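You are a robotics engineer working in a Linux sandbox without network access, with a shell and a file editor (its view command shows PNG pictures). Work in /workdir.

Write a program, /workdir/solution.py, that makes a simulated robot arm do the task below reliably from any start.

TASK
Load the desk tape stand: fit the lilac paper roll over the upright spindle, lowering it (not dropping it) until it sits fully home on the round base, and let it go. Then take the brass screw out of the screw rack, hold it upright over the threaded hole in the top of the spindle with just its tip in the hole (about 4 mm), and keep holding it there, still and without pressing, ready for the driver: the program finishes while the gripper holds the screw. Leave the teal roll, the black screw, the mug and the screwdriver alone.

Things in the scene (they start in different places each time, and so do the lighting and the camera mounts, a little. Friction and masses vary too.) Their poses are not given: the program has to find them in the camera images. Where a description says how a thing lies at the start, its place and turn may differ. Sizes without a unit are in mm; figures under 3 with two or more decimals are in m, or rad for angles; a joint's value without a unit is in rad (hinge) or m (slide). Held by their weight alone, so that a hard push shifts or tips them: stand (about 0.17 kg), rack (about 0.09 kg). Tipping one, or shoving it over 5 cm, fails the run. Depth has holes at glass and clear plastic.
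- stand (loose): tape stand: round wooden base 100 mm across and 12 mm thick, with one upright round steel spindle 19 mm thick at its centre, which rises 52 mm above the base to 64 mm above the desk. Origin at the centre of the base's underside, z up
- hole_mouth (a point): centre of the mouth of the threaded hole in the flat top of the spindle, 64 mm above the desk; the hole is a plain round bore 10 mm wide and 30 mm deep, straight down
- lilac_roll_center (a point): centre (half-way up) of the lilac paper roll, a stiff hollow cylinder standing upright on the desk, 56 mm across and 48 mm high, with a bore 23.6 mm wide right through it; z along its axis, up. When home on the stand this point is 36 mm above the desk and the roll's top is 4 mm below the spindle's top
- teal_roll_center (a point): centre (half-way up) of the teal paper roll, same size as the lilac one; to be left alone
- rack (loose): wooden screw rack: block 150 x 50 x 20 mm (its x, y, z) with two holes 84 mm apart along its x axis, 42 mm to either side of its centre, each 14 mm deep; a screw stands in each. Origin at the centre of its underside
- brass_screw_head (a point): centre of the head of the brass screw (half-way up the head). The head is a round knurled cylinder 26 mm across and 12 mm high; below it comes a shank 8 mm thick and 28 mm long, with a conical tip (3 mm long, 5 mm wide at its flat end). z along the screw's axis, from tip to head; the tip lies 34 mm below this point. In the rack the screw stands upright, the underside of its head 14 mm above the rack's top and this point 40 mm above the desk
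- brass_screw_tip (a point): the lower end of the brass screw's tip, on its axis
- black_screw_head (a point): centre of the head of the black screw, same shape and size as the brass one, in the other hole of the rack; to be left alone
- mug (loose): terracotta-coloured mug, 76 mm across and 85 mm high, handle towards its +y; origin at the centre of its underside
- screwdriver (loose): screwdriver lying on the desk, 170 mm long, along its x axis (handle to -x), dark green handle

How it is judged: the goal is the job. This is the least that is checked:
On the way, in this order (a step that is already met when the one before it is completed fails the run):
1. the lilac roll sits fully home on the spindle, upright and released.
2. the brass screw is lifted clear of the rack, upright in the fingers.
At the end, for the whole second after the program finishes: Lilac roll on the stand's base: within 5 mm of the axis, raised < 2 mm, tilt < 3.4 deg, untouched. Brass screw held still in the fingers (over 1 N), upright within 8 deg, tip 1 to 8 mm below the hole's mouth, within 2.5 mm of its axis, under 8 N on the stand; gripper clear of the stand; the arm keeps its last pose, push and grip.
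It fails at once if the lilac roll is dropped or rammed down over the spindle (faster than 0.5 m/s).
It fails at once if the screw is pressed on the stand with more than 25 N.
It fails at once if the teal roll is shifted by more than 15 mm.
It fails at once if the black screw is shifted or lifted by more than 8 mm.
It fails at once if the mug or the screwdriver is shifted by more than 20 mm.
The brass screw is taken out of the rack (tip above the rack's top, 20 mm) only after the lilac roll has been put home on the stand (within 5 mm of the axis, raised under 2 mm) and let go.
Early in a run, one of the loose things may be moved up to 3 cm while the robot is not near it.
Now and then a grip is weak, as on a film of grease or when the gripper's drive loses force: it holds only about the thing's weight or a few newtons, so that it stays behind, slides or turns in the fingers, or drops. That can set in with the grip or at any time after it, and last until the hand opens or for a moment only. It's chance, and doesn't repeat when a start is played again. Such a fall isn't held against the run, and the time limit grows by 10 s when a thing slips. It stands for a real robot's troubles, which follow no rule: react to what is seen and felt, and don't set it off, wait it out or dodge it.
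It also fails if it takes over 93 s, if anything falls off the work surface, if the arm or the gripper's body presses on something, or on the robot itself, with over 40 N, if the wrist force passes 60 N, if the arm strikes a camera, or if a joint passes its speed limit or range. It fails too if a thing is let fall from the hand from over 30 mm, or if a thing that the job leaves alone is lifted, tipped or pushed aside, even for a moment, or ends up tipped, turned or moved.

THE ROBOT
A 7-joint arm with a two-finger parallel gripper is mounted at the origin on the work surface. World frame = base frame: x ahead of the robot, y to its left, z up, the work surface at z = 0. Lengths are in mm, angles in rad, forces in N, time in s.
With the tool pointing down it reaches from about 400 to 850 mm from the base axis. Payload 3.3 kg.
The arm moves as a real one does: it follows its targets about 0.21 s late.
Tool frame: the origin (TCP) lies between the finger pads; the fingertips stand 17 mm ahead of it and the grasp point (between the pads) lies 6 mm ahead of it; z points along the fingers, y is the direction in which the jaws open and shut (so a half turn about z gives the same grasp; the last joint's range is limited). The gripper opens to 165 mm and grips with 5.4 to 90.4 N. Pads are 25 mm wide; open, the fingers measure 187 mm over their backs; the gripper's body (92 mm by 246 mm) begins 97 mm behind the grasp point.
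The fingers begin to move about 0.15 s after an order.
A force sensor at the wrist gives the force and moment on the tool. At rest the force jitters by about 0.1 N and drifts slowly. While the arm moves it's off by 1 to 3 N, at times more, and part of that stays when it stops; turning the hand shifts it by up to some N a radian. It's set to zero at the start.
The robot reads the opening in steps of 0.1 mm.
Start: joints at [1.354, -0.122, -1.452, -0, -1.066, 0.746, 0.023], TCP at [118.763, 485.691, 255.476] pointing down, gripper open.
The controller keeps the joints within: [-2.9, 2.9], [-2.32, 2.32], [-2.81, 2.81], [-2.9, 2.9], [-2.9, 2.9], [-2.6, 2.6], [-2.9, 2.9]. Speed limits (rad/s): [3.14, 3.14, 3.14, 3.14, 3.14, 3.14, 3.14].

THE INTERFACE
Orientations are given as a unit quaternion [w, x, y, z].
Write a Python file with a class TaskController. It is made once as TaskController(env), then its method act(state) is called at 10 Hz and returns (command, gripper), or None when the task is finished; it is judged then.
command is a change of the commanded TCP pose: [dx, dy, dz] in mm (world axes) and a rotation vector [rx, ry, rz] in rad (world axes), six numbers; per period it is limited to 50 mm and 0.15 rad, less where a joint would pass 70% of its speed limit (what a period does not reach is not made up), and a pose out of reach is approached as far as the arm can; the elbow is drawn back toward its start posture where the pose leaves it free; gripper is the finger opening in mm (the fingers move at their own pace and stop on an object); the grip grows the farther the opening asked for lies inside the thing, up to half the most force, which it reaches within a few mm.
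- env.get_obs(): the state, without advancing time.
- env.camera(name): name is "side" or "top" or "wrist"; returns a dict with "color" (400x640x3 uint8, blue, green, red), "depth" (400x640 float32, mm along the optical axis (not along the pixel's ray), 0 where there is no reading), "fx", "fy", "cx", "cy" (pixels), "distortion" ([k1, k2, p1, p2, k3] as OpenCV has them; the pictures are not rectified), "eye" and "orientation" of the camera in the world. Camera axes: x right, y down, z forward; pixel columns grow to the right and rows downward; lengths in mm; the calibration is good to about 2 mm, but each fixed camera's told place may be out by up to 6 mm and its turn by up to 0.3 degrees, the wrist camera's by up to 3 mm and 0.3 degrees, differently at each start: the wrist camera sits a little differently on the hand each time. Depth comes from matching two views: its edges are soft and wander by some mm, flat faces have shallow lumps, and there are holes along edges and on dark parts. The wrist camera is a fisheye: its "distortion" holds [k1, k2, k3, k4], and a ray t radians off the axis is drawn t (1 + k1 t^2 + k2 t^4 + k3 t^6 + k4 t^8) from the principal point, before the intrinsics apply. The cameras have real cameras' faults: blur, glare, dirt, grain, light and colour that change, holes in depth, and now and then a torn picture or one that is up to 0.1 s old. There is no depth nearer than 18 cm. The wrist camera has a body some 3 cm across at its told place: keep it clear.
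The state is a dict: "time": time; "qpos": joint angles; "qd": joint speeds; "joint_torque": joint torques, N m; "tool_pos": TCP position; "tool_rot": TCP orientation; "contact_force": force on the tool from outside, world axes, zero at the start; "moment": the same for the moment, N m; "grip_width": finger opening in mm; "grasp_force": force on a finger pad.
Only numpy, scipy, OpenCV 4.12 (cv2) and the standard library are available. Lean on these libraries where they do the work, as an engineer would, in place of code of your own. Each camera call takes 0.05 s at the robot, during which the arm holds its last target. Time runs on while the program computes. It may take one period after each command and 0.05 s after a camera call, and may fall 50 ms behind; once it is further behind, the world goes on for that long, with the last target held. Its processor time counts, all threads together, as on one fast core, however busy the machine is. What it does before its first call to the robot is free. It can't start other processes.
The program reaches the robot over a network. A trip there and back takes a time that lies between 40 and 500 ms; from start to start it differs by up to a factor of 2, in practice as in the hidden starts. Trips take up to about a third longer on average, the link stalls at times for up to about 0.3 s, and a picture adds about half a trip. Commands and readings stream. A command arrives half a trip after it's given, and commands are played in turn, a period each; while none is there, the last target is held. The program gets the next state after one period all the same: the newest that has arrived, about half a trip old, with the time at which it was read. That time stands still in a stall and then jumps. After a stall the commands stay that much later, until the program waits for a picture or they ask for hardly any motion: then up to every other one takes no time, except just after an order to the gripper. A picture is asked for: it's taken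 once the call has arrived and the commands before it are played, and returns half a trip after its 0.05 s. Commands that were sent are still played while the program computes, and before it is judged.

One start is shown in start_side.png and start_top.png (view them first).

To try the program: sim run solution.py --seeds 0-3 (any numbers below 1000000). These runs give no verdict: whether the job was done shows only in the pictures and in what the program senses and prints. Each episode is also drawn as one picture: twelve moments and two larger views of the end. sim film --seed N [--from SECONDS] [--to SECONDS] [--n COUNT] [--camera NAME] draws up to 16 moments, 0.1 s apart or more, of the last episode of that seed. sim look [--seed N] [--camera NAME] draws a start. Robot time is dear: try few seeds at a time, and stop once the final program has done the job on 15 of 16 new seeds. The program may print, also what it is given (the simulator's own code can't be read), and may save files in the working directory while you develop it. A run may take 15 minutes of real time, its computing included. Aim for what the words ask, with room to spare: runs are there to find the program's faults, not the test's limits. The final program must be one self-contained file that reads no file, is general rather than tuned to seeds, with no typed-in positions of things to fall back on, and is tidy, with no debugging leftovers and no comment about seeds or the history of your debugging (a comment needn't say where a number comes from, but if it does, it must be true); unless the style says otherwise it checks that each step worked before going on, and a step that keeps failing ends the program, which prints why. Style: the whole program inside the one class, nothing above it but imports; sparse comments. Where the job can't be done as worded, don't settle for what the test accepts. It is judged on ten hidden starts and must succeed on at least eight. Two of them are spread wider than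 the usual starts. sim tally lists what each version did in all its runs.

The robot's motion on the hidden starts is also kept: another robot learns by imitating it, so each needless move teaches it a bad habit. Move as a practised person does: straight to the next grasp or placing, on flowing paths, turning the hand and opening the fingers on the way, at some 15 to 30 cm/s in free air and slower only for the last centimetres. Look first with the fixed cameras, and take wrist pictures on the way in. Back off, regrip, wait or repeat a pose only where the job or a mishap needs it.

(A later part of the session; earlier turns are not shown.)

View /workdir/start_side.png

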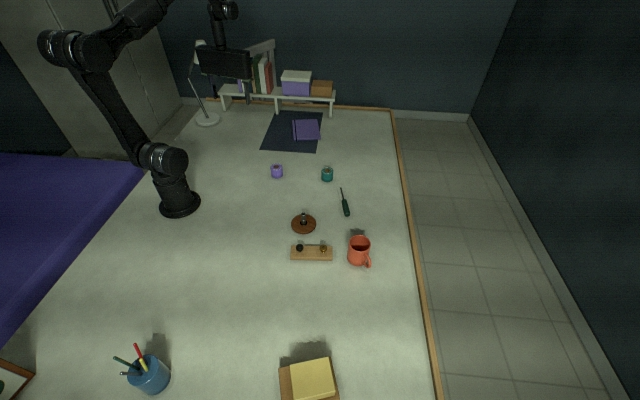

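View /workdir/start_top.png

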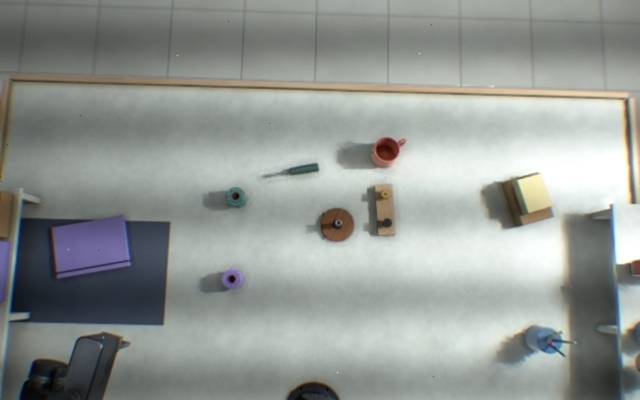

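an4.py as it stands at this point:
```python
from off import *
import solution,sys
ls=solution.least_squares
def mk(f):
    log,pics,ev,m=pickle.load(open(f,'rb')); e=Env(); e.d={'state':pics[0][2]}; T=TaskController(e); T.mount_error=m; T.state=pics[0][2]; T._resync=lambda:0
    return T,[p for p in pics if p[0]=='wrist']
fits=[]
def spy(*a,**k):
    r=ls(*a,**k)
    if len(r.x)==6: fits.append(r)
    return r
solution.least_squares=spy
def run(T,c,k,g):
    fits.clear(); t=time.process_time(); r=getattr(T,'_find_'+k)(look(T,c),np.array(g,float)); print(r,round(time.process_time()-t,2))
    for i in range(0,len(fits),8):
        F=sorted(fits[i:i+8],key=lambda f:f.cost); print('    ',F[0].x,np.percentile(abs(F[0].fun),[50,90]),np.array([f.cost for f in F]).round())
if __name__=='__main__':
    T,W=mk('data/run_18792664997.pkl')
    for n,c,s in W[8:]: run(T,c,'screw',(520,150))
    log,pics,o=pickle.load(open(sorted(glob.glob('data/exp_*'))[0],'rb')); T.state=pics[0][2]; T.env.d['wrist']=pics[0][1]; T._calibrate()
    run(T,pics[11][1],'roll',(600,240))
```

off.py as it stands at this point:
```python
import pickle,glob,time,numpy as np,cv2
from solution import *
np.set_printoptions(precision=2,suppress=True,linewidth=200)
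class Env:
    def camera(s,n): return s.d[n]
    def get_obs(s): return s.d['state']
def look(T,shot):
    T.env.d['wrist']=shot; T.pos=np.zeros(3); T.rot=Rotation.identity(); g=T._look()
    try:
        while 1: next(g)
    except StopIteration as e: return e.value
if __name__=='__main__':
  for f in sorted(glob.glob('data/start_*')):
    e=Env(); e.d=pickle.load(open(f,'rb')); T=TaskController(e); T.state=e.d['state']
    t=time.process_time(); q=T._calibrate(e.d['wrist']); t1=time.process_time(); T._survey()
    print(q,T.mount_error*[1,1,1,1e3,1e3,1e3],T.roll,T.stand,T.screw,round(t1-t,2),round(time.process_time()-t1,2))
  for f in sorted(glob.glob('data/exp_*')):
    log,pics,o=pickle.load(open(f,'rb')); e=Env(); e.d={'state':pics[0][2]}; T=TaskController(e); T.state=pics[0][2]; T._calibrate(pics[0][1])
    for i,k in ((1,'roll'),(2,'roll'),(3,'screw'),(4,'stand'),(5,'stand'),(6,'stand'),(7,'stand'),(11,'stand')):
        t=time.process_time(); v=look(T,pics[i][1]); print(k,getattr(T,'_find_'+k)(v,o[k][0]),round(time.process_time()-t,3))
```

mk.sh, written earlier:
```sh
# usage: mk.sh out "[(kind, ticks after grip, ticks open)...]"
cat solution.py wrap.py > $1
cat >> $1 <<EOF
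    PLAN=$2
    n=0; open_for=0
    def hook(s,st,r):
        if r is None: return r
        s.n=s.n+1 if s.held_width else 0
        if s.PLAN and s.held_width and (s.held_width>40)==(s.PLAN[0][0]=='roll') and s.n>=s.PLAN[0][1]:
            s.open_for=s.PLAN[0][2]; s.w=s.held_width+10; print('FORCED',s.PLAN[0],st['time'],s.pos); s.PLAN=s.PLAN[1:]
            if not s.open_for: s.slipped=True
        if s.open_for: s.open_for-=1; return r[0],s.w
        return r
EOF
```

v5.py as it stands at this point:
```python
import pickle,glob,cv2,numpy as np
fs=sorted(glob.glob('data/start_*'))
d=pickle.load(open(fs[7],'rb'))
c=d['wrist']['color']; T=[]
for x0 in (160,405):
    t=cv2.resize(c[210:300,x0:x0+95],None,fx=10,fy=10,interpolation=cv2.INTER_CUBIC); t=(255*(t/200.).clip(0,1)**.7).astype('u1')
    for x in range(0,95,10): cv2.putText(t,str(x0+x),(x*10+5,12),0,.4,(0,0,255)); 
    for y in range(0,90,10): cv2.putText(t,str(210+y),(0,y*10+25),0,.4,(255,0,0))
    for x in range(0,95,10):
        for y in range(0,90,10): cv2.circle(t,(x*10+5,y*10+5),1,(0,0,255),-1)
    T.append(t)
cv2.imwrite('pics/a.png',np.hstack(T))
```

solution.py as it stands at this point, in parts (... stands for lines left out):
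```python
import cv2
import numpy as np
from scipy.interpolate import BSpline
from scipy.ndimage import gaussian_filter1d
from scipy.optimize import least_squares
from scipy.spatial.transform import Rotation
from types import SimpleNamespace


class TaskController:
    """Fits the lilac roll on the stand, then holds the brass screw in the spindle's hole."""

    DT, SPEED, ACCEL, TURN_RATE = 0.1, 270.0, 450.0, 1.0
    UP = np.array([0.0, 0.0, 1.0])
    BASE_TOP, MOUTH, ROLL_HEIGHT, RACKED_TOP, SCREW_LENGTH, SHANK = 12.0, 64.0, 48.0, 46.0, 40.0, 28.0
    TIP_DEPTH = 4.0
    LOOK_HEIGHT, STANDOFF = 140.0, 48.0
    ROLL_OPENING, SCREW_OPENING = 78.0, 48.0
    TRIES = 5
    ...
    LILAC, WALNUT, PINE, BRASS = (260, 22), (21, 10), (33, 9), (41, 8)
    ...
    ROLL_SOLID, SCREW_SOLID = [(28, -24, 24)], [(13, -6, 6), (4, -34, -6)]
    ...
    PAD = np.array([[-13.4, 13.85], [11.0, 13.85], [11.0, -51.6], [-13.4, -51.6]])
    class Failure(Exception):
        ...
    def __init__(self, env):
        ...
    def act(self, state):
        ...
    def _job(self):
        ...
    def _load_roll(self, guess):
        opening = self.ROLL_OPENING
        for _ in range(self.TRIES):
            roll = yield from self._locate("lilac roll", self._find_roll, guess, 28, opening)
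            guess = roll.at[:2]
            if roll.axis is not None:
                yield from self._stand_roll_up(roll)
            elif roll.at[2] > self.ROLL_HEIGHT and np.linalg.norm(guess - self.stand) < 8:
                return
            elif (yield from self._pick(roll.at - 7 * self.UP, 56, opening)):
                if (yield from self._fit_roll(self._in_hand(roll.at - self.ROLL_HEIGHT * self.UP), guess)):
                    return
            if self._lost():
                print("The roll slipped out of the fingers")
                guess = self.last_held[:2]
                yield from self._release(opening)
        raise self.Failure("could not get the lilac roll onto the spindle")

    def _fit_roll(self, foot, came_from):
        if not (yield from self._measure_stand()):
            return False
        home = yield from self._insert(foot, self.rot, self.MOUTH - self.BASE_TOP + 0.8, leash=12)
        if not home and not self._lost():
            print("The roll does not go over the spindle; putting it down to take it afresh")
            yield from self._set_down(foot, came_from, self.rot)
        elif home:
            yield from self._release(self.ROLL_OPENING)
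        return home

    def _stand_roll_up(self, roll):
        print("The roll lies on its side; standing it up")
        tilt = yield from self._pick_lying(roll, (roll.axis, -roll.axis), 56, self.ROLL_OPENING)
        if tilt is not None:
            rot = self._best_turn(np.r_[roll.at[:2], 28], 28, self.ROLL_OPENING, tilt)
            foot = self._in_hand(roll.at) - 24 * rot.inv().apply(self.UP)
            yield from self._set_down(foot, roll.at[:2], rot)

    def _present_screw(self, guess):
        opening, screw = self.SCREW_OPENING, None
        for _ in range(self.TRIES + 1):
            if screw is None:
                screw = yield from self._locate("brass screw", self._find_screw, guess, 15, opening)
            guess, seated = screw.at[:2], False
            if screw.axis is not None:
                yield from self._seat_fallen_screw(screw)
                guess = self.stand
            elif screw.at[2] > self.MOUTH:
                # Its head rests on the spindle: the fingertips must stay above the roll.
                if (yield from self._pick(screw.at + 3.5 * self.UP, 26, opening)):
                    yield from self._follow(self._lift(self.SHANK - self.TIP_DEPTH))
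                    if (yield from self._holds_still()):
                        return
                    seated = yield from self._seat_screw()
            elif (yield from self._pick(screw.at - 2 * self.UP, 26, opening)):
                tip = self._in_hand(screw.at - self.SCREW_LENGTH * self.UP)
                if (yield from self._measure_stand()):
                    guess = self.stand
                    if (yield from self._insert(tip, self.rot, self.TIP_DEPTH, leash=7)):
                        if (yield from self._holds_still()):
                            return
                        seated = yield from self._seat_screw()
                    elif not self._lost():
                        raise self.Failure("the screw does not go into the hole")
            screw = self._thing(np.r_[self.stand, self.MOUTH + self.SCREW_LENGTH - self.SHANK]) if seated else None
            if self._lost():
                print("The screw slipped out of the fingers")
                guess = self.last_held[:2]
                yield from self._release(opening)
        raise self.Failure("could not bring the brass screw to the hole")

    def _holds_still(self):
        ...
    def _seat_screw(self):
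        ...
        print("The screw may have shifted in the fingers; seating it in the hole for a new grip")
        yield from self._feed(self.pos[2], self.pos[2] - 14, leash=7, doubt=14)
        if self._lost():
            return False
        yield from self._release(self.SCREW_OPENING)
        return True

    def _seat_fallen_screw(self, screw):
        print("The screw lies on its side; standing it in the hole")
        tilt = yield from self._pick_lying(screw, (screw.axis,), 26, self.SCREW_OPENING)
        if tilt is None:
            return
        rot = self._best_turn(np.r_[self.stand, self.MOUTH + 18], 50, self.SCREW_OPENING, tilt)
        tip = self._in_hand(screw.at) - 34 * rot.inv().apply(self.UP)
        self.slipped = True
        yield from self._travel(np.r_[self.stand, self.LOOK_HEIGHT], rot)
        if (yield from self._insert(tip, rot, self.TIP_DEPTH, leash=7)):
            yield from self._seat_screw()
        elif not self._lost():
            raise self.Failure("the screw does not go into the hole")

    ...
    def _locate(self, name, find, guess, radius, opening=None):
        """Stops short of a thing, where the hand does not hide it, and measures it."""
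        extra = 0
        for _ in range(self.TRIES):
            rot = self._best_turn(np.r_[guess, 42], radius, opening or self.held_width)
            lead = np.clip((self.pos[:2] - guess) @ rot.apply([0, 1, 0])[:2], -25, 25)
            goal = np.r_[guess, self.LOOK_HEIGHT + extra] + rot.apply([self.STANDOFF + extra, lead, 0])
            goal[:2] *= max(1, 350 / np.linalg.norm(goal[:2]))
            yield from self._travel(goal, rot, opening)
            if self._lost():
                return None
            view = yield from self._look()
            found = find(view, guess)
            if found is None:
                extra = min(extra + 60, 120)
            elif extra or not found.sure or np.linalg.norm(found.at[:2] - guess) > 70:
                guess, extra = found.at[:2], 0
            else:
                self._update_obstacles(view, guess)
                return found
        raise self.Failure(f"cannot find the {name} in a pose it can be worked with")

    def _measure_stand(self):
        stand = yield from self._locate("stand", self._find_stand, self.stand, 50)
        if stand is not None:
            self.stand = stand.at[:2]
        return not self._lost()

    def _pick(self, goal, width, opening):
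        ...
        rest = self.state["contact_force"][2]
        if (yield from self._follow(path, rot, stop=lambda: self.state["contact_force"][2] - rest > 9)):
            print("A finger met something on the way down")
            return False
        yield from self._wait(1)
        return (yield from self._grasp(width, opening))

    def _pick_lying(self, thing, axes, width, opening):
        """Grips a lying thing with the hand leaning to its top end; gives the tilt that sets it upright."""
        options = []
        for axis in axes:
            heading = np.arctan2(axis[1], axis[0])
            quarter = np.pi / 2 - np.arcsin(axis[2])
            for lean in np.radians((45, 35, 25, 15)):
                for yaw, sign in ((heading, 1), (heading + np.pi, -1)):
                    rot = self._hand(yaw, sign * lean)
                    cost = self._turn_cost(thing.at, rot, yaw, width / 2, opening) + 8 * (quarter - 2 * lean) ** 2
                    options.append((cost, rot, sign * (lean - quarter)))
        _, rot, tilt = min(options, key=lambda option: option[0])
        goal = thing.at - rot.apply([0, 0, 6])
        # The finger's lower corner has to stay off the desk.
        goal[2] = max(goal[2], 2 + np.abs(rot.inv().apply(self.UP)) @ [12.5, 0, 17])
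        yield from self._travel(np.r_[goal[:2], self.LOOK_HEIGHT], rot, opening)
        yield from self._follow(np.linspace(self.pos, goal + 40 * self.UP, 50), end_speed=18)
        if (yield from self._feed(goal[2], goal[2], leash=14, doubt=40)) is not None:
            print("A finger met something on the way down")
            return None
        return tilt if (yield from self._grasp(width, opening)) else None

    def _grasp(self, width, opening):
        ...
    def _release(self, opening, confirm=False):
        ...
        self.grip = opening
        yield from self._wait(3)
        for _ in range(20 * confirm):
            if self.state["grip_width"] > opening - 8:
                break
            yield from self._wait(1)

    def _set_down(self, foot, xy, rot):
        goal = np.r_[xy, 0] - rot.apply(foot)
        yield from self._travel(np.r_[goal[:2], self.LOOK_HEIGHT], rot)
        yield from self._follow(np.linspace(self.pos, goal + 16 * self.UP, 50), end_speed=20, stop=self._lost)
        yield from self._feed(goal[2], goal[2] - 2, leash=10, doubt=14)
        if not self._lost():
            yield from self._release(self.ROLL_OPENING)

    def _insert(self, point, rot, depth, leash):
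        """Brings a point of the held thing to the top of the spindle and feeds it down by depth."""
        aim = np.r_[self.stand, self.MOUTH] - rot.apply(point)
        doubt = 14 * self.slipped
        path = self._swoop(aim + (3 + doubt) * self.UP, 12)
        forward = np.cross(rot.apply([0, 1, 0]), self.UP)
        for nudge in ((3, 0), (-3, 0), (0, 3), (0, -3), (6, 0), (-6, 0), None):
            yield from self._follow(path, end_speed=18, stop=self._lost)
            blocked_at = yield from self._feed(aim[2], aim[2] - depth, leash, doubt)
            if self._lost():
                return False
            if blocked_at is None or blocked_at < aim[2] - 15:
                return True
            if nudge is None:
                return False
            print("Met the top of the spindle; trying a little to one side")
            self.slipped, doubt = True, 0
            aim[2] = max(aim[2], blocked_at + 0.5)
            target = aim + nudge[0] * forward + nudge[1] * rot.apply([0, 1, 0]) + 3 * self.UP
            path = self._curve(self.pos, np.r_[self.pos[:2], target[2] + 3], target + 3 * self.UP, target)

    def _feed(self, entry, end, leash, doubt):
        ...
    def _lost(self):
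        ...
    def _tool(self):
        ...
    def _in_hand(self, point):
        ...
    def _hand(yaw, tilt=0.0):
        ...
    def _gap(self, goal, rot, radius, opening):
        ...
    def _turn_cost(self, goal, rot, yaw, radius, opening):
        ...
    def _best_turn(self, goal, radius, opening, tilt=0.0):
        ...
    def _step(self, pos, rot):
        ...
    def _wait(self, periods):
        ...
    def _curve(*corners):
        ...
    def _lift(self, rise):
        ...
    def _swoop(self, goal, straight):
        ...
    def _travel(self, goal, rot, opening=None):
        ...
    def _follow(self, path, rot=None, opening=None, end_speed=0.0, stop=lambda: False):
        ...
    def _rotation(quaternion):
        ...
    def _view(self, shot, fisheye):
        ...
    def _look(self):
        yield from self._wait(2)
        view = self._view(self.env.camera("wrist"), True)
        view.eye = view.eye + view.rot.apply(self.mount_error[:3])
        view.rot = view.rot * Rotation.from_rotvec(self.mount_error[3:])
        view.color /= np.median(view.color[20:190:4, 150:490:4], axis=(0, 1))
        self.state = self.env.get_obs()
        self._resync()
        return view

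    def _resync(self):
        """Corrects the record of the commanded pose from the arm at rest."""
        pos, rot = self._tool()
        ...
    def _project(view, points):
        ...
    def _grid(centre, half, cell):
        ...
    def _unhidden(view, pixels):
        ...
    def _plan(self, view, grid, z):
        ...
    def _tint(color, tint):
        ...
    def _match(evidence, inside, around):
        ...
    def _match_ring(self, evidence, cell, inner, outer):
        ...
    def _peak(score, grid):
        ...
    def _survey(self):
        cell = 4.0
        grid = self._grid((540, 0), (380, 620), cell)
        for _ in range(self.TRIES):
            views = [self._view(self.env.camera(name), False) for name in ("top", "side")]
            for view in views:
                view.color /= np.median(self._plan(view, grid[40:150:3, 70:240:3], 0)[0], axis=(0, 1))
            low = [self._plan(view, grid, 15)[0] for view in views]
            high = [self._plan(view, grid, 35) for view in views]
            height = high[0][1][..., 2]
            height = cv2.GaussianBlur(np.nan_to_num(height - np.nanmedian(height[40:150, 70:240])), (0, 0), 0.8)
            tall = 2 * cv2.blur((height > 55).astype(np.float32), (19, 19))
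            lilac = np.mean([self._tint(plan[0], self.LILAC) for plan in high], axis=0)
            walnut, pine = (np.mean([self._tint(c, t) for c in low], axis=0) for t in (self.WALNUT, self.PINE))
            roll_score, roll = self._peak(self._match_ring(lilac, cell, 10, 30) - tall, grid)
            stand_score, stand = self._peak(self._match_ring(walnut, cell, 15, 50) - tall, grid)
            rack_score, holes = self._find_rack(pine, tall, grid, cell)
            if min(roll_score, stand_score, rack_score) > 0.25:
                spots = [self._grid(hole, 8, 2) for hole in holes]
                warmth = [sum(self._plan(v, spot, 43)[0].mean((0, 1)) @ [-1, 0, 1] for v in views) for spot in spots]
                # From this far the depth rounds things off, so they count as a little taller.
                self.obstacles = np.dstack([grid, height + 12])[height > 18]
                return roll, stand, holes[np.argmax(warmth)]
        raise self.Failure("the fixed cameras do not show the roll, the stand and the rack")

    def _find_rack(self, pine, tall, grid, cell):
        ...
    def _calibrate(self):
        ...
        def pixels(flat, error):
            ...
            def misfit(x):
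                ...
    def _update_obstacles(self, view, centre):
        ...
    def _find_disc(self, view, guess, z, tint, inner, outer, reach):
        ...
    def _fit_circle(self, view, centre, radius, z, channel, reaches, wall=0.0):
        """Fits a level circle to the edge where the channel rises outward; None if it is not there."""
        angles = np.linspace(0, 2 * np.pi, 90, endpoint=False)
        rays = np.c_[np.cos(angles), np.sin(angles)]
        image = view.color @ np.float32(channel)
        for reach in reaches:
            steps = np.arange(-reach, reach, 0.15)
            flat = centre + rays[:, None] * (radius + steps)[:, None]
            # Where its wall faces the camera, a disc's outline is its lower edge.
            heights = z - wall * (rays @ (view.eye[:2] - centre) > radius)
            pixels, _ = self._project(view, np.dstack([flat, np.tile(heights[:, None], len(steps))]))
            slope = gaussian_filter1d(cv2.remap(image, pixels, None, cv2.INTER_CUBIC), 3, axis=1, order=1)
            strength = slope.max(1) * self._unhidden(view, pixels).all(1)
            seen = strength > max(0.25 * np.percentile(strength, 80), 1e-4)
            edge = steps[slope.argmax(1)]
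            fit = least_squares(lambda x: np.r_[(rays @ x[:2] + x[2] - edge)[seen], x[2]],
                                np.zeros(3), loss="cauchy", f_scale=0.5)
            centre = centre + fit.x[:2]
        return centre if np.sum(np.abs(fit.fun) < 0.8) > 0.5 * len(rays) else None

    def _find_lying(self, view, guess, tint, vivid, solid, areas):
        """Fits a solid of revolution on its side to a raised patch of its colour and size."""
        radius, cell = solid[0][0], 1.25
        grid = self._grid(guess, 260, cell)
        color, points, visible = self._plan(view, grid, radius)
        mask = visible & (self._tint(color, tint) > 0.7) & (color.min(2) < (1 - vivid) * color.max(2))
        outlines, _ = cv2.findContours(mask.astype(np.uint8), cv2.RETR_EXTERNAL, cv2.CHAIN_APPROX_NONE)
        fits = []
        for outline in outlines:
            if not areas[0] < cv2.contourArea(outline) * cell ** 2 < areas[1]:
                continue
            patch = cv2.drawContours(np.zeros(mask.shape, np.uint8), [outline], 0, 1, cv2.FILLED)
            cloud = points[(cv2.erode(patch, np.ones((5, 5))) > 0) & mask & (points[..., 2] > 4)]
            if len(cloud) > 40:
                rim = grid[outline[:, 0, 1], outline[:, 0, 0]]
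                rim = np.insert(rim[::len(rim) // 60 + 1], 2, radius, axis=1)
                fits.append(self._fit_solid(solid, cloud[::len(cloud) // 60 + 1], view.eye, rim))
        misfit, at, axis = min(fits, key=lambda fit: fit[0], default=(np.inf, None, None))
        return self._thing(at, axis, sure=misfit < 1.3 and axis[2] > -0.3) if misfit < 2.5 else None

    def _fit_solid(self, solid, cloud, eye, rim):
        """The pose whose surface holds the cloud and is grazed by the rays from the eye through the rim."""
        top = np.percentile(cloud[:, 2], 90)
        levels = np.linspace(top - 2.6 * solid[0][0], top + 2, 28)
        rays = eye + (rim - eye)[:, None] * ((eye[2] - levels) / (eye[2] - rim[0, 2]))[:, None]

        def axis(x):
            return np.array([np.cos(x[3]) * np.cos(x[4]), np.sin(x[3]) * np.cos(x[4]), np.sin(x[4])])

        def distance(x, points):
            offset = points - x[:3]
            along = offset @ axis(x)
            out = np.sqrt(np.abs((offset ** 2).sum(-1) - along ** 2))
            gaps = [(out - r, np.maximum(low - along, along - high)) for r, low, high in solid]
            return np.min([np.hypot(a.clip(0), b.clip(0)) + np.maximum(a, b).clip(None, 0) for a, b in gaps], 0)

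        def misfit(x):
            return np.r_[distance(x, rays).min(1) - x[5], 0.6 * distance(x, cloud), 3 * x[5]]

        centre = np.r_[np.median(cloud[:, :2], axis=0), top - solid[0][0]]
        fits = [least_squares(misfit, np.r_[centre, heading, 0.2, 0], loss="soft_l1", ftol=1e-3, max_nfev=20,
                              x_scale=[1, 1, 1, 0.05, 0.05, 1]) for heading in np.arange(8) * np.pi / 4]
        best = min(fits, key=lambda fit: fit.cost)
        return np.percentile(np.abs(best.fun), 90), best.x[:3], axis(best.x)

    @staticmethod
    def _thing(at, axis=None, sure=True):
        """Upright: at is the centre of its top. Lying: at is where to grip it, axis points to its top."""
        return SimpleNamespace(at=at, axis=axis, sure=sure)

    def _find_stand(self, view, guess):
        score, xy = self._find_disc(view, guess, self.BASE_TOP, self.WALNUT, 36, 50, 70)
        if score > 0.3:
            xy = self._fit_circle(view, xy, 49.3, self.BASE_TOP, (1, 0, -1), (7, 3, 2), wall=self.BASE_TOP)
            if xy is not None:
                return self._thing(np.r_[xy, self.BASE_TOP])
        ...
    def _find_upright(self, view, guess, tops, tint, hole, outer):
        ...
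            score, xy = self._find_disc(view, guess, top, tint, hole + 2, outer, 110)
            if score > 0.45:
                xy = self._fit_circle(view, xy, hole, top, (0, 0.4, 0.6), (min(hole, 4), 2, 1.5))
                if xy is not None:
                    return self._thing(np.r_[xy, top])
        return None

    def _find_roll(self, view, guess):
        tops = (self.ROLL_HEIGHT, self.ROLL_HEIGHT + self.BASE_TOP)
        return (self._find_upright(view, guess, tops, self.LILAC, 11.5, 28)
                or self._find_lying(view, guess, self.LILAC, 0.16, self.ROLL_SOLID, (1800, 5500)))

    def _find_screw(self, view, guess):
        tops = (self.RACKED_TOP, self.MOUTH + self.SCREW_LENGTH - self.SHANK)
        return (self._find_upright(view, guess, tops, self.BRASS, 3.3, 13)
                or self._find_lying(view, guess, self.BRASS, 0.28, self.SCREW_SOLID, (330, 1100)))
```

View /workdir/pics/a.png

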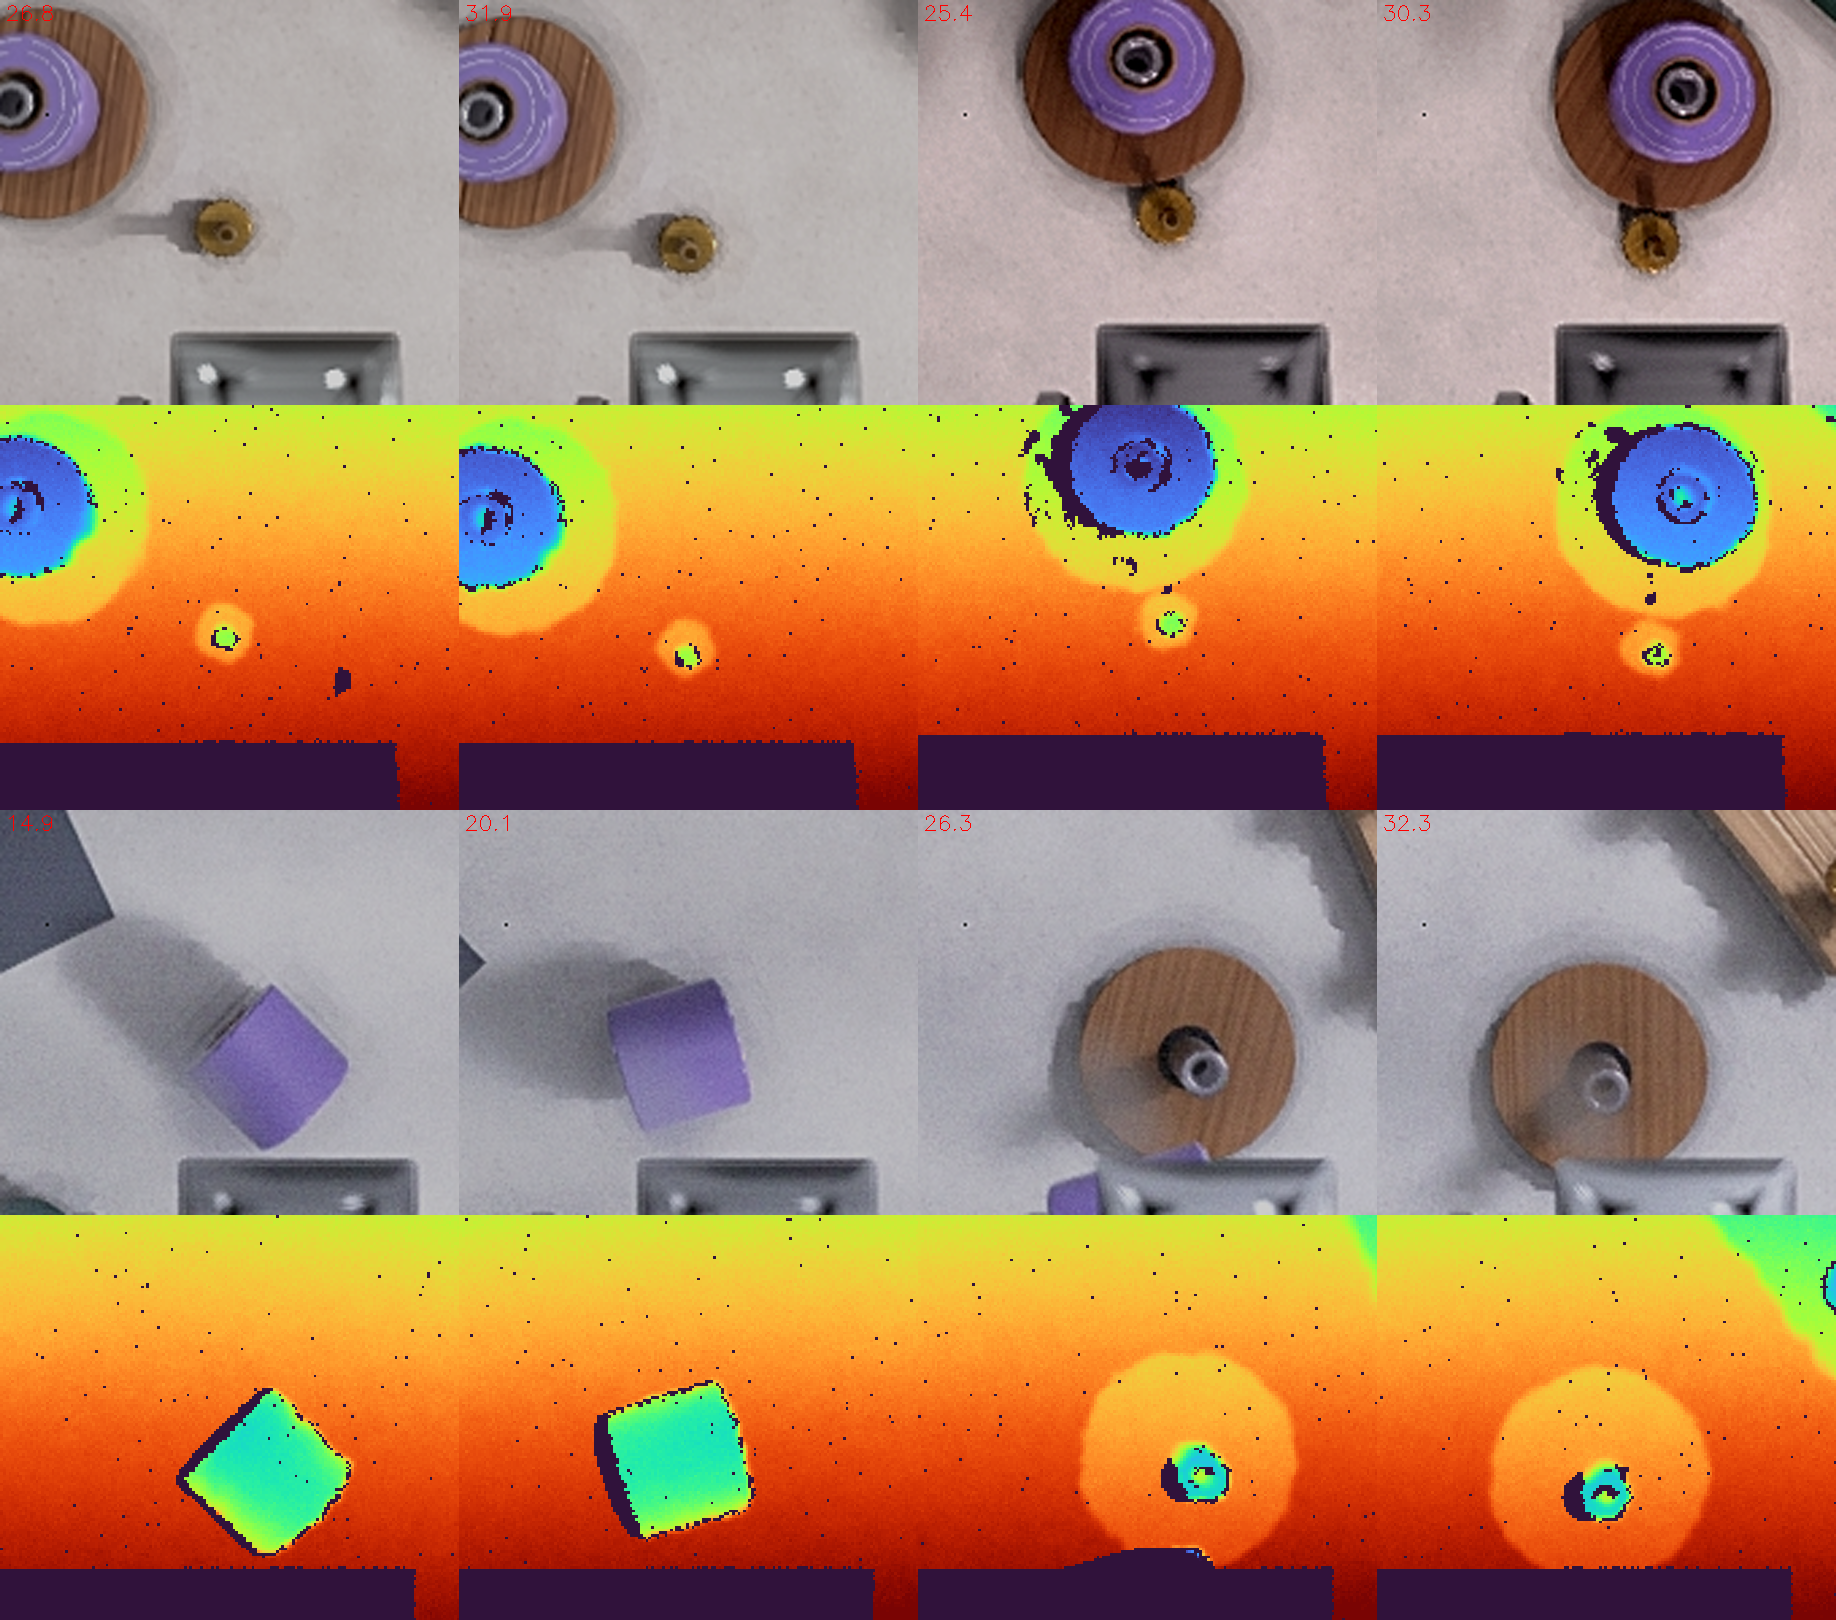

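```bash
cd /workdir; python3 - <<'E'
s=open('solution.py').read()
def rep(a,b):
    global s
    assert s.count(a)==1,a
    s=s.replace(a,b)
def cut(a,b,new):
    global s
    i=s.index(a); j=s.index(b,i); s=s[:i]+new+s[j:]
rep('''            slope = gaussian_filter1d(cv2.remap(image, pixels, None, cv2.INTER_CUBIC), 3, axis=1, order=1)
''','''            slope = gaussian_filter1d(cv2.remap(image, pixels, None, cv2.INTER_CUBIC), 3, axis=1, order=1) / 0.15
''')
rep("np.percentile(strength, 80), 1e-4)","np.percentile(strength, 80), 0.025)")
rep("levels = np.linspace(top - 2.6 * solid[0][0], top + 2, 28)","levels = np.linspace(max(top - 60, 0), top + 3, 32)")
cut("        fits = [least_squares(misfit","        best = min(fits, key=lambda fit: fit.cost)",'''        starts = [np.r_[centre, heading, 0.2, 0] for heading in np.arange(8) * np.pi / 4]
        starts.append(np.r_[centre[:2], solid[0][2], 0, -1.5, 0])
        fits = [least_squares(misfit, start, loss="soft_l1", ftol=1e-3, max_nfev=20, x_scale=[1, 1, 1, 0.05, 0.05, 1])
                for start in starts]
''')
rep("return np.percentile(np.abs(best.fun), 90), best.x[:3], axis(best.x)","return np.percentile(np.abs(best.fun), 75), best.x[:3], axis(best.x)")
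rep("sure=misfit < 1.3 and axis[2] > -0.3) if misfit < 2.5","sure=misfit < 0.9) if misfit < 1.8")
cut("    def _stand_roll_up","    def _present_screw",'''    def _stand_roll_up(self, roll):
        print("The roll lies on its side; standing it up")
        heading = np.arctan2(roll.axis[1], roll.axis[0])
        tilt = yield from self._pick_leaning(roll.at, (heading, heading + np.pi), np.pi / 2, 56, self.ROLL_OPENING)
        if tilt is None:
            return roll.at[:2]
        return (yield from self._set_down(self._in_hand(roll.at), 24, tilt, self.ROLL_OPENING))

''')
rep("                yield from self._stand_roll_up(roll)","                guess = yield from self._stand_roll_up(roll)")
rep('''                if (yield from self._fit_roll(self._in_hand(roll.at - self.ROLL_HEIGHT * self.UP), guess)):
                    return
''','''                foot = self._in_hand(roll.at - self.ROLL_HEIGHT * self.UP)
                if (yield from self._fit_roll(foot)):
                    return
                if not self._lost():
                    print("The roll does not go over the spindle; putting it down to take it afresh")
                    guess = yield from self._set_down(foot, 0, 0, opening)
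''')
cut("    def _fit_roll","    def _stand_roll_up",'''    def _fit_roll(self, foot):
        if not (yield from self._measure_stand()):
            return False
        if not (yield from self._insert(foot, self.MOUTH - self.BASE_TOP + 0.8, leash=12)):
            return False
        yield from self._release(self.ROLL_OPENING)
        return True

''')
rep('''            if screw.axis is not None:
                yield from self._seat_fallen_screw(screw)
''','''            if screw.axis is not None and screw.axis[2] < -0.8:
                guess = yield from self._lay_screw_down(screw)
            elif screw.axis is not None:
                yield from self._seat_fallen_screw(screw)
''')
rep("self._insert(tip, self.rot, self.TIP_DEPTH","self._insert(tip, self.TIP_DEPTH")
rep("self._insert(tip, rot, self.TIP_DEPTH","self._insert(tip, self.TIP_DEPTH")
rep("def _insert(self, point, rot, depth, leash):","def _insert(self, point, depth, leash):")
rep("        aim = np.r_[self.stand, self.MOUTH] - rot.apply(point)\n","        aim = np.r_[self.stand, self.MOUTH] - self.rot.apply(point)\n")
rep("        forward = np.cross(rot.apply([0, 1, 0]), self.UP)\n","        sideways = self.rot.apply([0, 1, 0])\n        forward = np.cross(sideways, self.UP)\n")
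rep("nudge[1] * rot.apply([0, 1, 0])","nudge[1] * sideways")
rep('''    def _seat_fallen_screw(self, screw):
''','''    def _lay_screw_down(self, screw):
        print("The screw stands on its head; laying it on its side")
        tilt = yield from self._pick_leaning(screw.at, np.arange(16) * np.pi / 8, 1.4, 26, self.SCREW_OPENING)
        if tilt is None:
            return screw.at[:2]
        return (yield from self._set_down(self._in_hand(screw.at), 14, tilt, self.SCREW_OPENING))

    def _seat_fallen_screw(self, screw):
''')
rep('''        tilt = yield from self._pick_lying(screw, (screw.axis,), 26, self.SCREW_OPENING)
''','''        heading, swing = np.arctan2(screw.axis[1], screw.axis[0]), np.arccos(screw.axis[2])
        tilt = yield from self._pick_leaning(screw.at, (heading,), swing, 26, self.SCREW_OPENING)
''')
cut("    def _pick_lying","        yield from self._travel(np.r_[goal[:2], self.LOOK_HEIGHT], rot, opening)",'''    def _pick_leaning(self, at, headings, swing, width, opening):
        """Grips with the hand leaning toward one of the headings; gives its tilt once swung back by swing."""
        options = []
        for heading in headings:
            for lean in np.radians((45, 35, 25, 15)):
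                for yaw, sign in ((heading, 1), (heading + np.pi, -1)):
                    rot = self._hand(yaw, sign * lean)
                    goal = self._above_desk(at - rot.apply([0, 0, 6]), rot)
                    cost = self._turn_cost(goal, rot, yaw, width / 2, opening) + 12 * (swing - 2 * lean) ** 2
                    if swing - lean < 1.0:
                        options.append((cost, goal, rot, sign * (lean - swing)))
        if not options:
            raise self.Failure("the thing lies too awkwardly to be set upright")
        _, goal, rot, tilt = min(options, key=lambda option: option[0])
''')
cut("    def _set_down","    def _insert",'''    def _above_desk(self, goal, rot):
        """The goal, raised as far as the fingers' lowest corner needs."""
        return np.r_[goal[:2], max(goal[2], 2 + np.abs(rot.inv().apply(self.UP)) @ [12.5, 0, 17])]

    def _set_down(self, point, height, tilt, opening):
        """Puts the held thing on a free spot nearby, the given point of it at the given height."""
        here = self.pos[:2]
        others = self.obstacles[np.linalg.norm(self.obstacles[:, :2] - here, axis=1) > 45, :2]
        spots = self._grid(here, 160, 20).reshape(-1, 2)
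        room = cKDTree(np.vstack([others, self.stand])).query(spots)[0].clip(0, 110)
        reach = np.abs(np.linalg.norm(spots, axis=1) - 560).clip(80)
        spot = spots[np.argmax(room - reach - 0.2 * np.linalg.norm(spots - here, axis=1))]
        self.obstacles = self.obstacles[np.linalg.norm(self.obstacles[:, :2] - spot, axis=1) > 45]
        rot = self._best_turn(np.r_[spot, 28], 28, opening, tilt)
        goal = self._above_desk(np.r_[spot, height] - rot.apply(point), rot)
        yield from self._travel(np.r_[goal[:2], self.LOOK_HEIGHT], rot)
        yield from self._follow(np.linspace(self.pos, goal + 16 * self.UP, 50), end_speed=18, stop=self._lost)
        yield from self._feed(goal[2], goal[2] - 1, leash=10, doubt=14)
        if not self._lost():
            yield from self._release(opening)
        return spot

''')
rep("from scipy.spatial.transform","from scipy.spatial import cKDTree\nfrom scipy.spatial.transform")
cut("        extra = 0\n","            lead = ",'''        # Each miss widens the search: from higher up, then facing to either side.
        searches = ((0, 0), (60, 0), (110, 1.5), (110, -1.5))
        misses = 0
        for _ in range(self.TRIES + 2):
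            extra, turn = searches[misses]
            if turn:
                rot = self._hand(np.arctan2(-guess[1], -guess[0]) + turn)
            else:
                rot = self._best_turn(np.r_[guess, 42], radius, opening or self.held_width)
''')
rep('''                extra = min(extra + 60, 120)
''','''                misses += 1
                if misses == len(searches):
                    break
''')
rep("guess, extra = found.at[:2], 0","guess, misses = found.at[:2], 0")
open('solution.py','w').write(s)
E
cat > an5.py <<'E'
from an4 import *
for f,k,ii,g in (('data/run_19100366635.pkl','screw',(-5,-3,-1),(597,13)),('data/run_19102815893.pkl','screw',(-5,-3,-1),(586,10)),('data/run_19227958478.pkl','roll',(1,2,3),(560,345)),('old/run_18792664997.pkl','screw',(8,9,10,12),(520,150))):
    T,W=mk(f)
    for i in ii: run(T,W[i][1],k,g)
E
sed -i 's/len(fits),8/len(fits),9/;s/i:i+8/i:i+9/;s/\[50,90\]/[50,75]/' an4.py; python3 an5.py
cat > an6.py <<'E'
from off import *
import solution
# margins of the survey peaks, and edge strengths in every recorded wrist look
pk=TaskController._peak
def spy(score,grid):
    v,p=pk(score,grid); far=np.linalg.norm(grid-p,axis=2)>110
    if grid.shape[1]>300: v2,p2=pk(np.where(far,score,-9),grid); R.append((v,v2,p2))
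    return v,p
TaskController._peak=staticmethod(spy)
for f in sorted(glob.glob('data/start_*')):
    e=Env(); e.d=pickle.load(open(f,'rb')); T=TaskController(e); R=[]; T._survey()
    b=max(R[2:],key=lambda r:r[0]); w=max(R[2:],key=lambda r:r[1]); print(*['%.2f %.2f %s |'%r for r in (R[0],R[1],(b[0],w[1],w[2]))])
g1=solution.gaussian_filter1d
def g(*a,**k):
    r=g1(*a,**k); global last; last=np.median(r.max(1))/.15; return r
solution.gaussian_filter1d=g
for f in sorted(glob.glob('old/run_18[123]*')):
    log,pics,ev,m=pickle.load(open(f,'rb')); e=Env(); e.d={'state':pics[0][2]}; T=TaskController(e); T.mount_error=m; T.state=pics[0][2]; T._resync=lambda:0; o=[]
    for k,i,r in ev:
        if k in('_find_roll','_find_stand','_find_screw'):
            x=getattr(T,k)(look(T,pics[i][1]),r); o.append('%s %.2f %.2f'%(k[6:],last,np.linalg.norm(x.at[:2]-r) if x else -1))
    print(o[:4])
E
python3 an6.py
```

```text
namespace(at=array([595.01,  12.77,   4.36]), axis=array([-0.06,  0.04, -1.  ]), sure=np.True_) 0.62
     [595.01  12.77   4.36  -0.6   -1.65  -0.42] [0.32 0.62] [16. 36. 38. 39. 40. 48. 48. 48. 51.]
     [ 522.91 -236.08    8.9     3.09   -0.51   -0.31] [0.95 1.56] [ 77.  83. 142. 188. 198. 202. 223. 225. 236.]
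namespace(at=array([595.14,  12.68,   4.04]), axis=array([ 0.02, -0.02, -1.  ]), sure=np.True_) 0.35
     [595.14  12.68   4.04  -0.67  -1.55  -0.57] [0.34 0.6 ] [16. 39. 39. 40. 40. 41. 42. 45. 47.]
namespace(at=array([595.05,  12.67,   4.23]), axis=array([ 0.  , -0.01, -1.  ]), sure=np.True_) 0.4
     [595.05  12.67   4.23  -1.13  -1.56  -0.53] [0.31 0.7 ] [18. 36. 43. 43. 44. 46. 48. 49. 49.]
namespace(at=array([585.72,   8.75,   8.02]), axis=array([-0.02, -0.04, -1.  ]), sure=np.True_) 0.47
     [585.72   8.75   8.02  10.49  -1.52  -0.24] [0.4 0.7] [22. 33. 35. 36. 38. 43. 45. 45. 51.]
namespace(at=array([585.89,   8.88,   7.41]), axis=array([ 0.01,  0.01, -1.  ]), sure=np.True_) 0.4
     [585.89   8.88   7.41   0.78  -1.56  -0.47] [0.36 0.66] [19. 40. 41. 47. 49. 50. 53. 55. 59.]
namespace(at=array([585.76,   8.97,   7.86]), axis=array([-0.03, -0.04, -1.  ]), sure=np.True_) 0.36
     [585.76   8.97   7.86   0.86  -1.62  -0.37] [0.3  0.58] [18. 35. 37. 39. 42. 43. 45. 47. 53.]
namespace(at=array([553.58, 353.06,  48.  ]), axis=None, sure=True) 0.03
namespace(at=array([566.52, 344.76,  28.41]), axis=array([ 0.38, -0.93,  0.  ]), sure=np.True_) 0.3
     [566.52 344.76  28.41   5.1    0.    -1.83] [0.35 0.6 ] [ 20.  20.  20.  20.  67.  68.  79.  81. 115.]
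namespace(at=array([569.27, 345.84,  28.44]), axis=array([ 0.9 , -0.44, -0.01]), sure=np.True_) 0.27
     [569.27 345.84  28.44   5.82  -0.01  -0.93] [0.39 0.62] [ 15.  15.  15.  15.  58.  59.  72. 102. 115.]
namespace(at=array([508.67,  58.96,  22.2 ]), axis=array([0.22, 0.85, 0.48]), sure=np.False_) 0.64
     [508.67  58.96  22.2    1.32   0.5   -0.56] [0.5  1.11] [ 33.  34.  72.  72.  73.  76.  91.  97. 117.]
     [495.17 -97.92  12.97   2.62  -0.12   0.02] [1.41 2.59] [118. 145. 146. 146. 147. 151. 153. 153. 157.]
namespace(at=array([507.  ,  61.43,  24.23]), axis=array([0.13, 0.71, 0.7 ]), sure=np.True_) 0.61
     [507.    61.43  24.23   1.39   0.77  -0.63] [0.23 0.46] [ 8.  8. 71. 73. 73. 74. 74. 80. 82.]
     [501.57 -99.92   8.52   0.39  -0.29  -0.17] [0.95 1.84] [ 72.  72. 122. 123. 126. 133. 140. 143. 148.]
None 0.13
namespace(at=array([504.14,  61.53,  21.31]), axis=array([0.1, 0.8, 0.6]), sure=np.True_) 0.42
     [504.14  61.53  21.31   1.44   0.64  -1.44] [0.38 0.74] [16. 17. 23. 25. 28. 31. 31. 31. 32.]
0.66 0.31 [520. 576.] | 0.90 0.52 [ 548. -116.] | 0.66 0.39 [640.   4.] |
0.73 0.33 [512. 592.] | 0.71 0.52 [ 700. -128.] | 0.62 0.31 [ 544. -152.] |
0.65 0.31 [516. 576.] | 0.79 0.60 [ 700. -148.] | 0.70 0.37 [532.  -8.] |
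0.70 0.32 [516. 572.] | 0.88 0.65 [ 748. -208.] | 0.62 0.36 [576.  64.] |
0.61 0.34 [512. 576.] | 0.86 0.67 [ 716. -212.] | 0.60 0.40 [620.  84.] |
0.71 0.32 [512. 576.] | 0.92 0.52 [ 736. -172.] | 0.82 0.36 [612.  20.] |
0.60 0.28 [516. 576.] | 0.91 0.52 [ 604. -108.] | 0.69 0.38 [480. -48.] |
0.68 0.32 [512. 576.] | 0.91 0.63 [ 768. -200.] | 0.71 0.36 [512. 128.] |
['roll 0.26 0.01', 'stand 0.09 0.02', 'screw 0.25 0.01', 'stand 0.08 0.02']
['roll 0.24 0.01', 'stand 0.09 0.02', 'screw 0.20 0.00', 'stand 0.08 0.00']
['roll 0.28 0.02', 'stand 0.09 0.02', 'screw 0.26 0.00', 'stand 0.09 0.02']
['roll 0.21 0.02', 'stand 0.07 0.03', 'screw 0.16 0.01', 'stand 0.07 0.01']
['roll 0.24 0.01', 'stand 0.07 0.02', 'screw 0.22 0.02', 'stand 0.07 0.02']
['roll 0.13 0.02', 'stand 0.08 0.04', 'screw 0.22 0.01', 'stand 0.08 0.02']
['roll 0.20 0.01', 'stand 0.08 0.08', 'screw 0.12 0.01', 'stand 0.07 0.08']
['roll 0.19 0.01', 'stand 0.06 0.07', 'screw 0.18 0.01', 'stand 0.06 0.03']
```

```bash
cd /workdir; python3 - <<'E'
s=open('solution.py').read()
def rep(a,b):
    global s
    assert s.count(a)==1,a
    s=s.replace(a,b)
rep("80), 0.025)","80), 0.02)")
rep("(21, 10)","(21, 7.5)")
rep("tall = 2 * cv2.blur((height > 55).astype(np.float32), (19, 19))","tall = ((cv2.blur(height, (19, 19)) - 22) / 20).clip(0, 1)")
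rep("self._match_ring(lilac, cell, 10, 30) - tall, grid)","self._match_ring(lilac, cell, 10, 30) - flat, grid)")
rep("            lilac = np.mean(","            flat = ((26 - cv2.blur(height, (11, 11))) / 40).clip(0, 0.4)\n            lilac = np.mean(")
rep('''        self.state = self.env.get_obs()
        self._resync()
''','''        self.state = self.env.get_obs()
        self._resync()
        _, points, visible = self._plan(view, self._grid(view.eye[:2], 200, 8), 0)
        desk = points[..., 2][visible & (np.abs(points[..., 2]) < 8)]
        if len(desk) > 100:
            view.depth = view.depth * np.float32(view.eye[2] / (view.eye[2] - np.median(desk)))
''')
open('solution.py','w').write(s)
E
sed -i "s/'%s %.2f %.2f'%(k\[6:\],last,/'%s %.2f %.2f'%(k[6:],SC,/; s/^    return v,p/    global SC; SC=v\n    return v,p/" an6.py; python3 an6.py; python3 an5.py | grep name
mv data/run_* old/; sh mk.sh drop.py "[('screw',18,3)]"; sh mk.sh lie.py "[('screw',25,0)]"; cat > lie_tail.py <<'E'
    once=True
    def _measure_stand(s):
        if not s.once: return (yield from Base._measure_stand(s))
        s.once=False; xy=s.pos[:2].copy(); y=np.arctan2(-xy[1],-xy[0])+1.3
        yield from s._travel(np.r_[xy,140],s._hand(y,1.0)); yield from s._follow(np.linspace(s.pos,np.r_[xy,52],30)); yield from s._wait(3); s.grip=78; yield from s._wait(8); s.held_width=200; return False
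E
cat lie_tail.py >> lie.py; sim run drop.py --seeds 4-5; sim run lie.py --seeds 6
```

```text
0.66 0.03 [ 236. -620.] | 0.90 0.37 [ 548. -116.] | 0.66 0.39 [640.   4.] |
0.73 0.03 [400. 620.] | 0.71 0.32 [ 700. -124.] | 0.62 0.31 [ 544. -152.] |
0.65 0.05 [184. 616.] | 0.79 0.48 [ 564. -296.] | 0.70 0.37 [532.  -8.] |
0.70 0.03 [180. 620.] | 0.86 0.61 [ 748. -212.] | 0.62 0.36 [576.  64.] |
0.61 0.03 [176. 620.] | 0.79 0.66 [ 716. -212.] | 0.60 0.40 [620.  84.] |
0.71 0.01 [176. 576.] | 0.91 0.33 [ 736. -164.] | 0.82 0.36 [612.  20.] |
0.60 0.08 [160. 588.] | 0.87 0.37 [ 704. -212.] | 0.69 0.38 [480. -48.] |
0.66 0.07 [180. 620.] | 0.90 0.52 [ 764. -200.] | 0.71 0.36 [ 600. -564.] |
['roll 0.62 0.01', 'stand 0.82 0.02', 'screw 0.92 0.01', 'stand 0.73 0.02']
['roll 0.81 0.00', 'stand 0.79 0.02', 'screw 0.96 0.00', 'stand 0.73 0.04']
['roll 0.91 0.02', 'stand 0.83 0.03', 'screw 0.99 0.00', 'stand 0.78 0.02']
['roll 0.91 0.02', 'stand 0.92 0.03', 'screw 0.98 0.01', 'stand 0.79 0.03']
['roll 0.91 0.01', 'stand 0.84 0.02', 'screw 0.98 0.02', 'stand 0.78 0.02']
['roll 0.81 0.02', 'stand 0.91 0.04', 'screw 0.96 0.01', 'stand 0.78 0.02']
['roll 0.90 0.00', 'stand 0.76 0.04', 'screw 0.99 0.01', 'stand 0.63 0.05']
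['roll 0.94 0.01', 'stand 0.99 0.07', 'screw 0.97 0.01', 'stand 0.77 0.03']
namespace(at=array([595.16,  12.81,   5.89]), axis=array([-0.05,  0.04, -1.  ]), sure=np.True_) 0.73
namespace(at=array([595.22,  12.73,   5.3 ]), axis=array([ 0.05, -0.01, -1.  ]), sure=np.True_) 0.38
namespace(at=array([595.16,  12.76,   5.74]), axis=array([ 0.,  0., -1.]), sure=np.True_) 0.36
namespace(at=array([585.71,   8.51,   6.08]), axis=array([ 0.  , -0.01, -1.  ]), sure=np.True_) 0.63
namespace(at=array([585.94,   8.63,   5.86]), axis=array([ 0.02,  0.01, -1.  ]), sure=np.True_) 0.46
namespace(at=array([585.75,   8.73,   6.32]), axis=array([-0.04, -0.04, -1.  ]), sure=np.True_) 0.48
namespace(at=array([553.58, 353.06,  48.  ]), axis=None, sure=True) 0.04
namespace(at=array([566.53, 344.55,  26.56]), axis=array([ 0.37, -0.93,  0.01]), sure=np.True_) 0.34
namespace(at=array([569.18, 345.65,  26.6 ]), axis=array([-0.9 ,  0.45,  0.01]), sure=np.True_) 0.33
namespace(at=array([508.69,  58.82,  23.5 ]), axis=array([0.21, 0.85, 0.48]), sure=np.False_) 0.8
namespace(at=array([507.13,  61.39,  24.73]), axis=array([0.13, 0.69, 0.71]), sure=np.True_) 0.76
namespace(at=array([504.12,  61.04,  21.7 ]), axis=array([-0.1 , -0.88, -0.47]), sure=np.True_) 0.42
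seed 4: ran (64.23 s, 1.29 s of it while the program computed)
  peaks (forces smoothed over 0.04 s; joint_speed as a share of its limit): {'wrist_N': 20.37, 'joint_speed': 0.4}
  printed:
    5.8 _find_roll [464. 248.] (array([467.21, 247.71,  48.  ]), None) sc 0.91 bias [0. 0. 0.]
    11.4 _find_stand [644.  96.] (array([650.28,  95.65,  12.  ]), None) sc 0.91 bias [0.1 0.  0.1]
    19.1 _find_screw [ 553.42 -267.07] (array([ 556.78, -265.88,   46.  ]), None) sc 0.97 bias [-0.   0.1  0.2]
    FORCED ('screw', 18, 3) 23.0667 [585.67 -53.18 140.  ]
    The screw slipped out of the fingers
    26.4 _find_screw [592.09   2.83] (array([579.47,  24.62,   5.81]), array([-0.03,  0.  , -1.  ])) sc 0.15 bias [ 0.2 -0.1 -0.1]
    The screw stands on its head; laying it on its side
    41.5 _find_screw [536.29   5.93] (array([544.67,   9.74,  13.04]), array([-0.8 , -0.48,  0.38])) sc 0.15 bias [-0.2 -0.   0.2]
    The screw lies on its side; standing it in the hole
    The screw may have shifted in the fingers; seating it in the hole for a new grip
    58.5 _find_screw [650.28  95.65] (array([650.97,  96.13,  76.  ]), None) sc 1.00 bias [ 0.1  0.1 -0.2]
    Done: the roll is home and the screw's tip is held in the hole
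    /workdir/data/run_19524665362.pkl end F [-0.02 -0.42 -2.01] err [ 0.19 -0.42 -0.33] 24.966 45.2
seed 5: ran (40.9 s, 1.97 s of it while the program computed)
  peaks (forces smoothed over 0.04 s; joint_speed as a share of its limit): {'wrist_N': 5.39, 'joint_speed': 0.33}
  printed:
    5.6 _find_roll [508. 176.] (array([528.77, 159.35,  48.  ]), None) sc 0.91 bias [0. 0. 0.]
    The roll slipped out of the fingers
    11.3 _find_roll [528.18 158.73] (array([530.12, 159.19,  48.  ]), None) sc 0.91 bias [ 0.1 -0.  -0. ]
    16.3 _find_stand [636.  44.] (array([637.04,  47.98,  12.  ]), None) sc 0.87 bias [ 0.   0.1 -0. ]
    23.2 _find_screw [ 501.42 -224.93] (array([ 504.14, -228.79,   46.  ]), None) sc 0.98 bias [ 0.1  0.  -0. ]
    FORCED ('screw', 18, 3) 27.1333 [577.71 -33.76 140.  ]
    28.7 _find_stand [637.04  47.98] (array([637.96,  48.02,  12.  ]), None) sc 0.74 bias [-0.  -0.4 -0. ]
    The screw slipped out of the fingers
    30.7 _find_screw [588.21  -3.46] (array([616.42, -11.85,   8.84]), array([0.44, 0.89, 0.14])) sc 0.15 bias [ 0.1  0.  -0. ]
    33.1 _find_screw [616.42 -11.85] (array([615.32, -14.75,  12.13]), array([-0.9 , -0.12,  0.42])) sc 0.19 bias [-0.1 -0.7 -0. ]
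    34.5 _find_screw [615.32 -14.75] (array([617.91, -11.52,   8.57]), array([0.2 , 0.96, 0.19])) sc 0.15 bias [0.  0.3 0. ]
    35.7 _find_screw [617.91 -11.52] (array([616.97, -13.31,  11.15]), array([ 0.11,  0.26, -0.96])) sc 0.15 bias [0.  0.5 0. ]
    36.9 _find_screw [616.97 -13.31] (array([616.39, -12.61,  23.82]), array([ 0.04,  0.4 , -0.91])) sc 0.15 bias [ 0.3 -0.2  0. ]
    38.0 _find_screw [616.39 -12.61] (array([618.44, -11.71,   9.5 ]), array([0.23, 0.95, 0.2 ])) sc 0.15 bias [-0.2 -0.1  0. ]
    39.1 _find_screw [618.44 -11.71] (array([618.18, -11.01,   8.29]), array([0.31, 0.94, 0.17])) sc 0.15 bias [-0.5  0.1 -0.3]
    Giving up: cannot find the brass screw in a pose it can be worked with
    /workdir/data/run_19516987728.pkl end F [ 0.07 -0.35 -0.04] err [-0.65 -1.29  0.32] 47.994 0.0
seed 4 drawn, picture: /workdir/pics/film_25_4.png
seed 5 drawn, picture: /workdir/pics/film_25_5.png
2 run
seed 6: ran (58.12 s, 0.57 s of it while the program computed)
  peaks (forces smoothed over 0.04 s; joint_speed as a share of its limit): {'wrist_N': 4.16, 'joint_speed': 0.44}
  printed:
    5.2 _find_roll [552. 348.] (array([553.59, 353.06,  48.  ]), None) sc 0.92 bias [0. 0. 0.]
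    The roll slipped out of the fingers
    15.8 _find_roll [554.06 352.94] (array([551.38, 336.58,  26.4 ]), array([ 0.31, -0.95,  0.01])) sc 0.30 bias [-0.3 -0.1  0.2]
    The roll lies on its side; standing it up
    31.1 _find_roll [550.08 320.62] (array([551.05, 319.38,  48.  ]), None) sc 0.89 bias [-0.2 -0.   0.1]
    37.0 _find_stand [456. -52.] (array([454.28, -48.85,  12.  ]), None) sc 0.78 bias [ 0.3  0.1 -0.2]
    43.3 _find_screw [ 550.3 -153.7] (array([ 548.18, -152.35,   46.  ]), None) sc 0.99 bias [ 0.2  0.1 -0.1]
    48.6 _find_stand [454.28 -48.85] (array([454.77, -49.03,  12.  ]), None) sc 0.62 bias [0.2 0.2 0.1]
    FORCED ('screw', 25, 0) 48.05 [412.94 -80.44 140.03]
    The screw may have shifted in the fingers; seating it in the hole for a new grip
    Done: the roll is home and the screw's tip is held in the hole
    /workdir/data/run_19663987150.pkl end F [-0.    0.05 -1.07] err [ 0.02 -0.36 -0.36] 24.966 45.2
seed 6 drawn, picture: /workdir/pics/film_26_6.png
1 run
```

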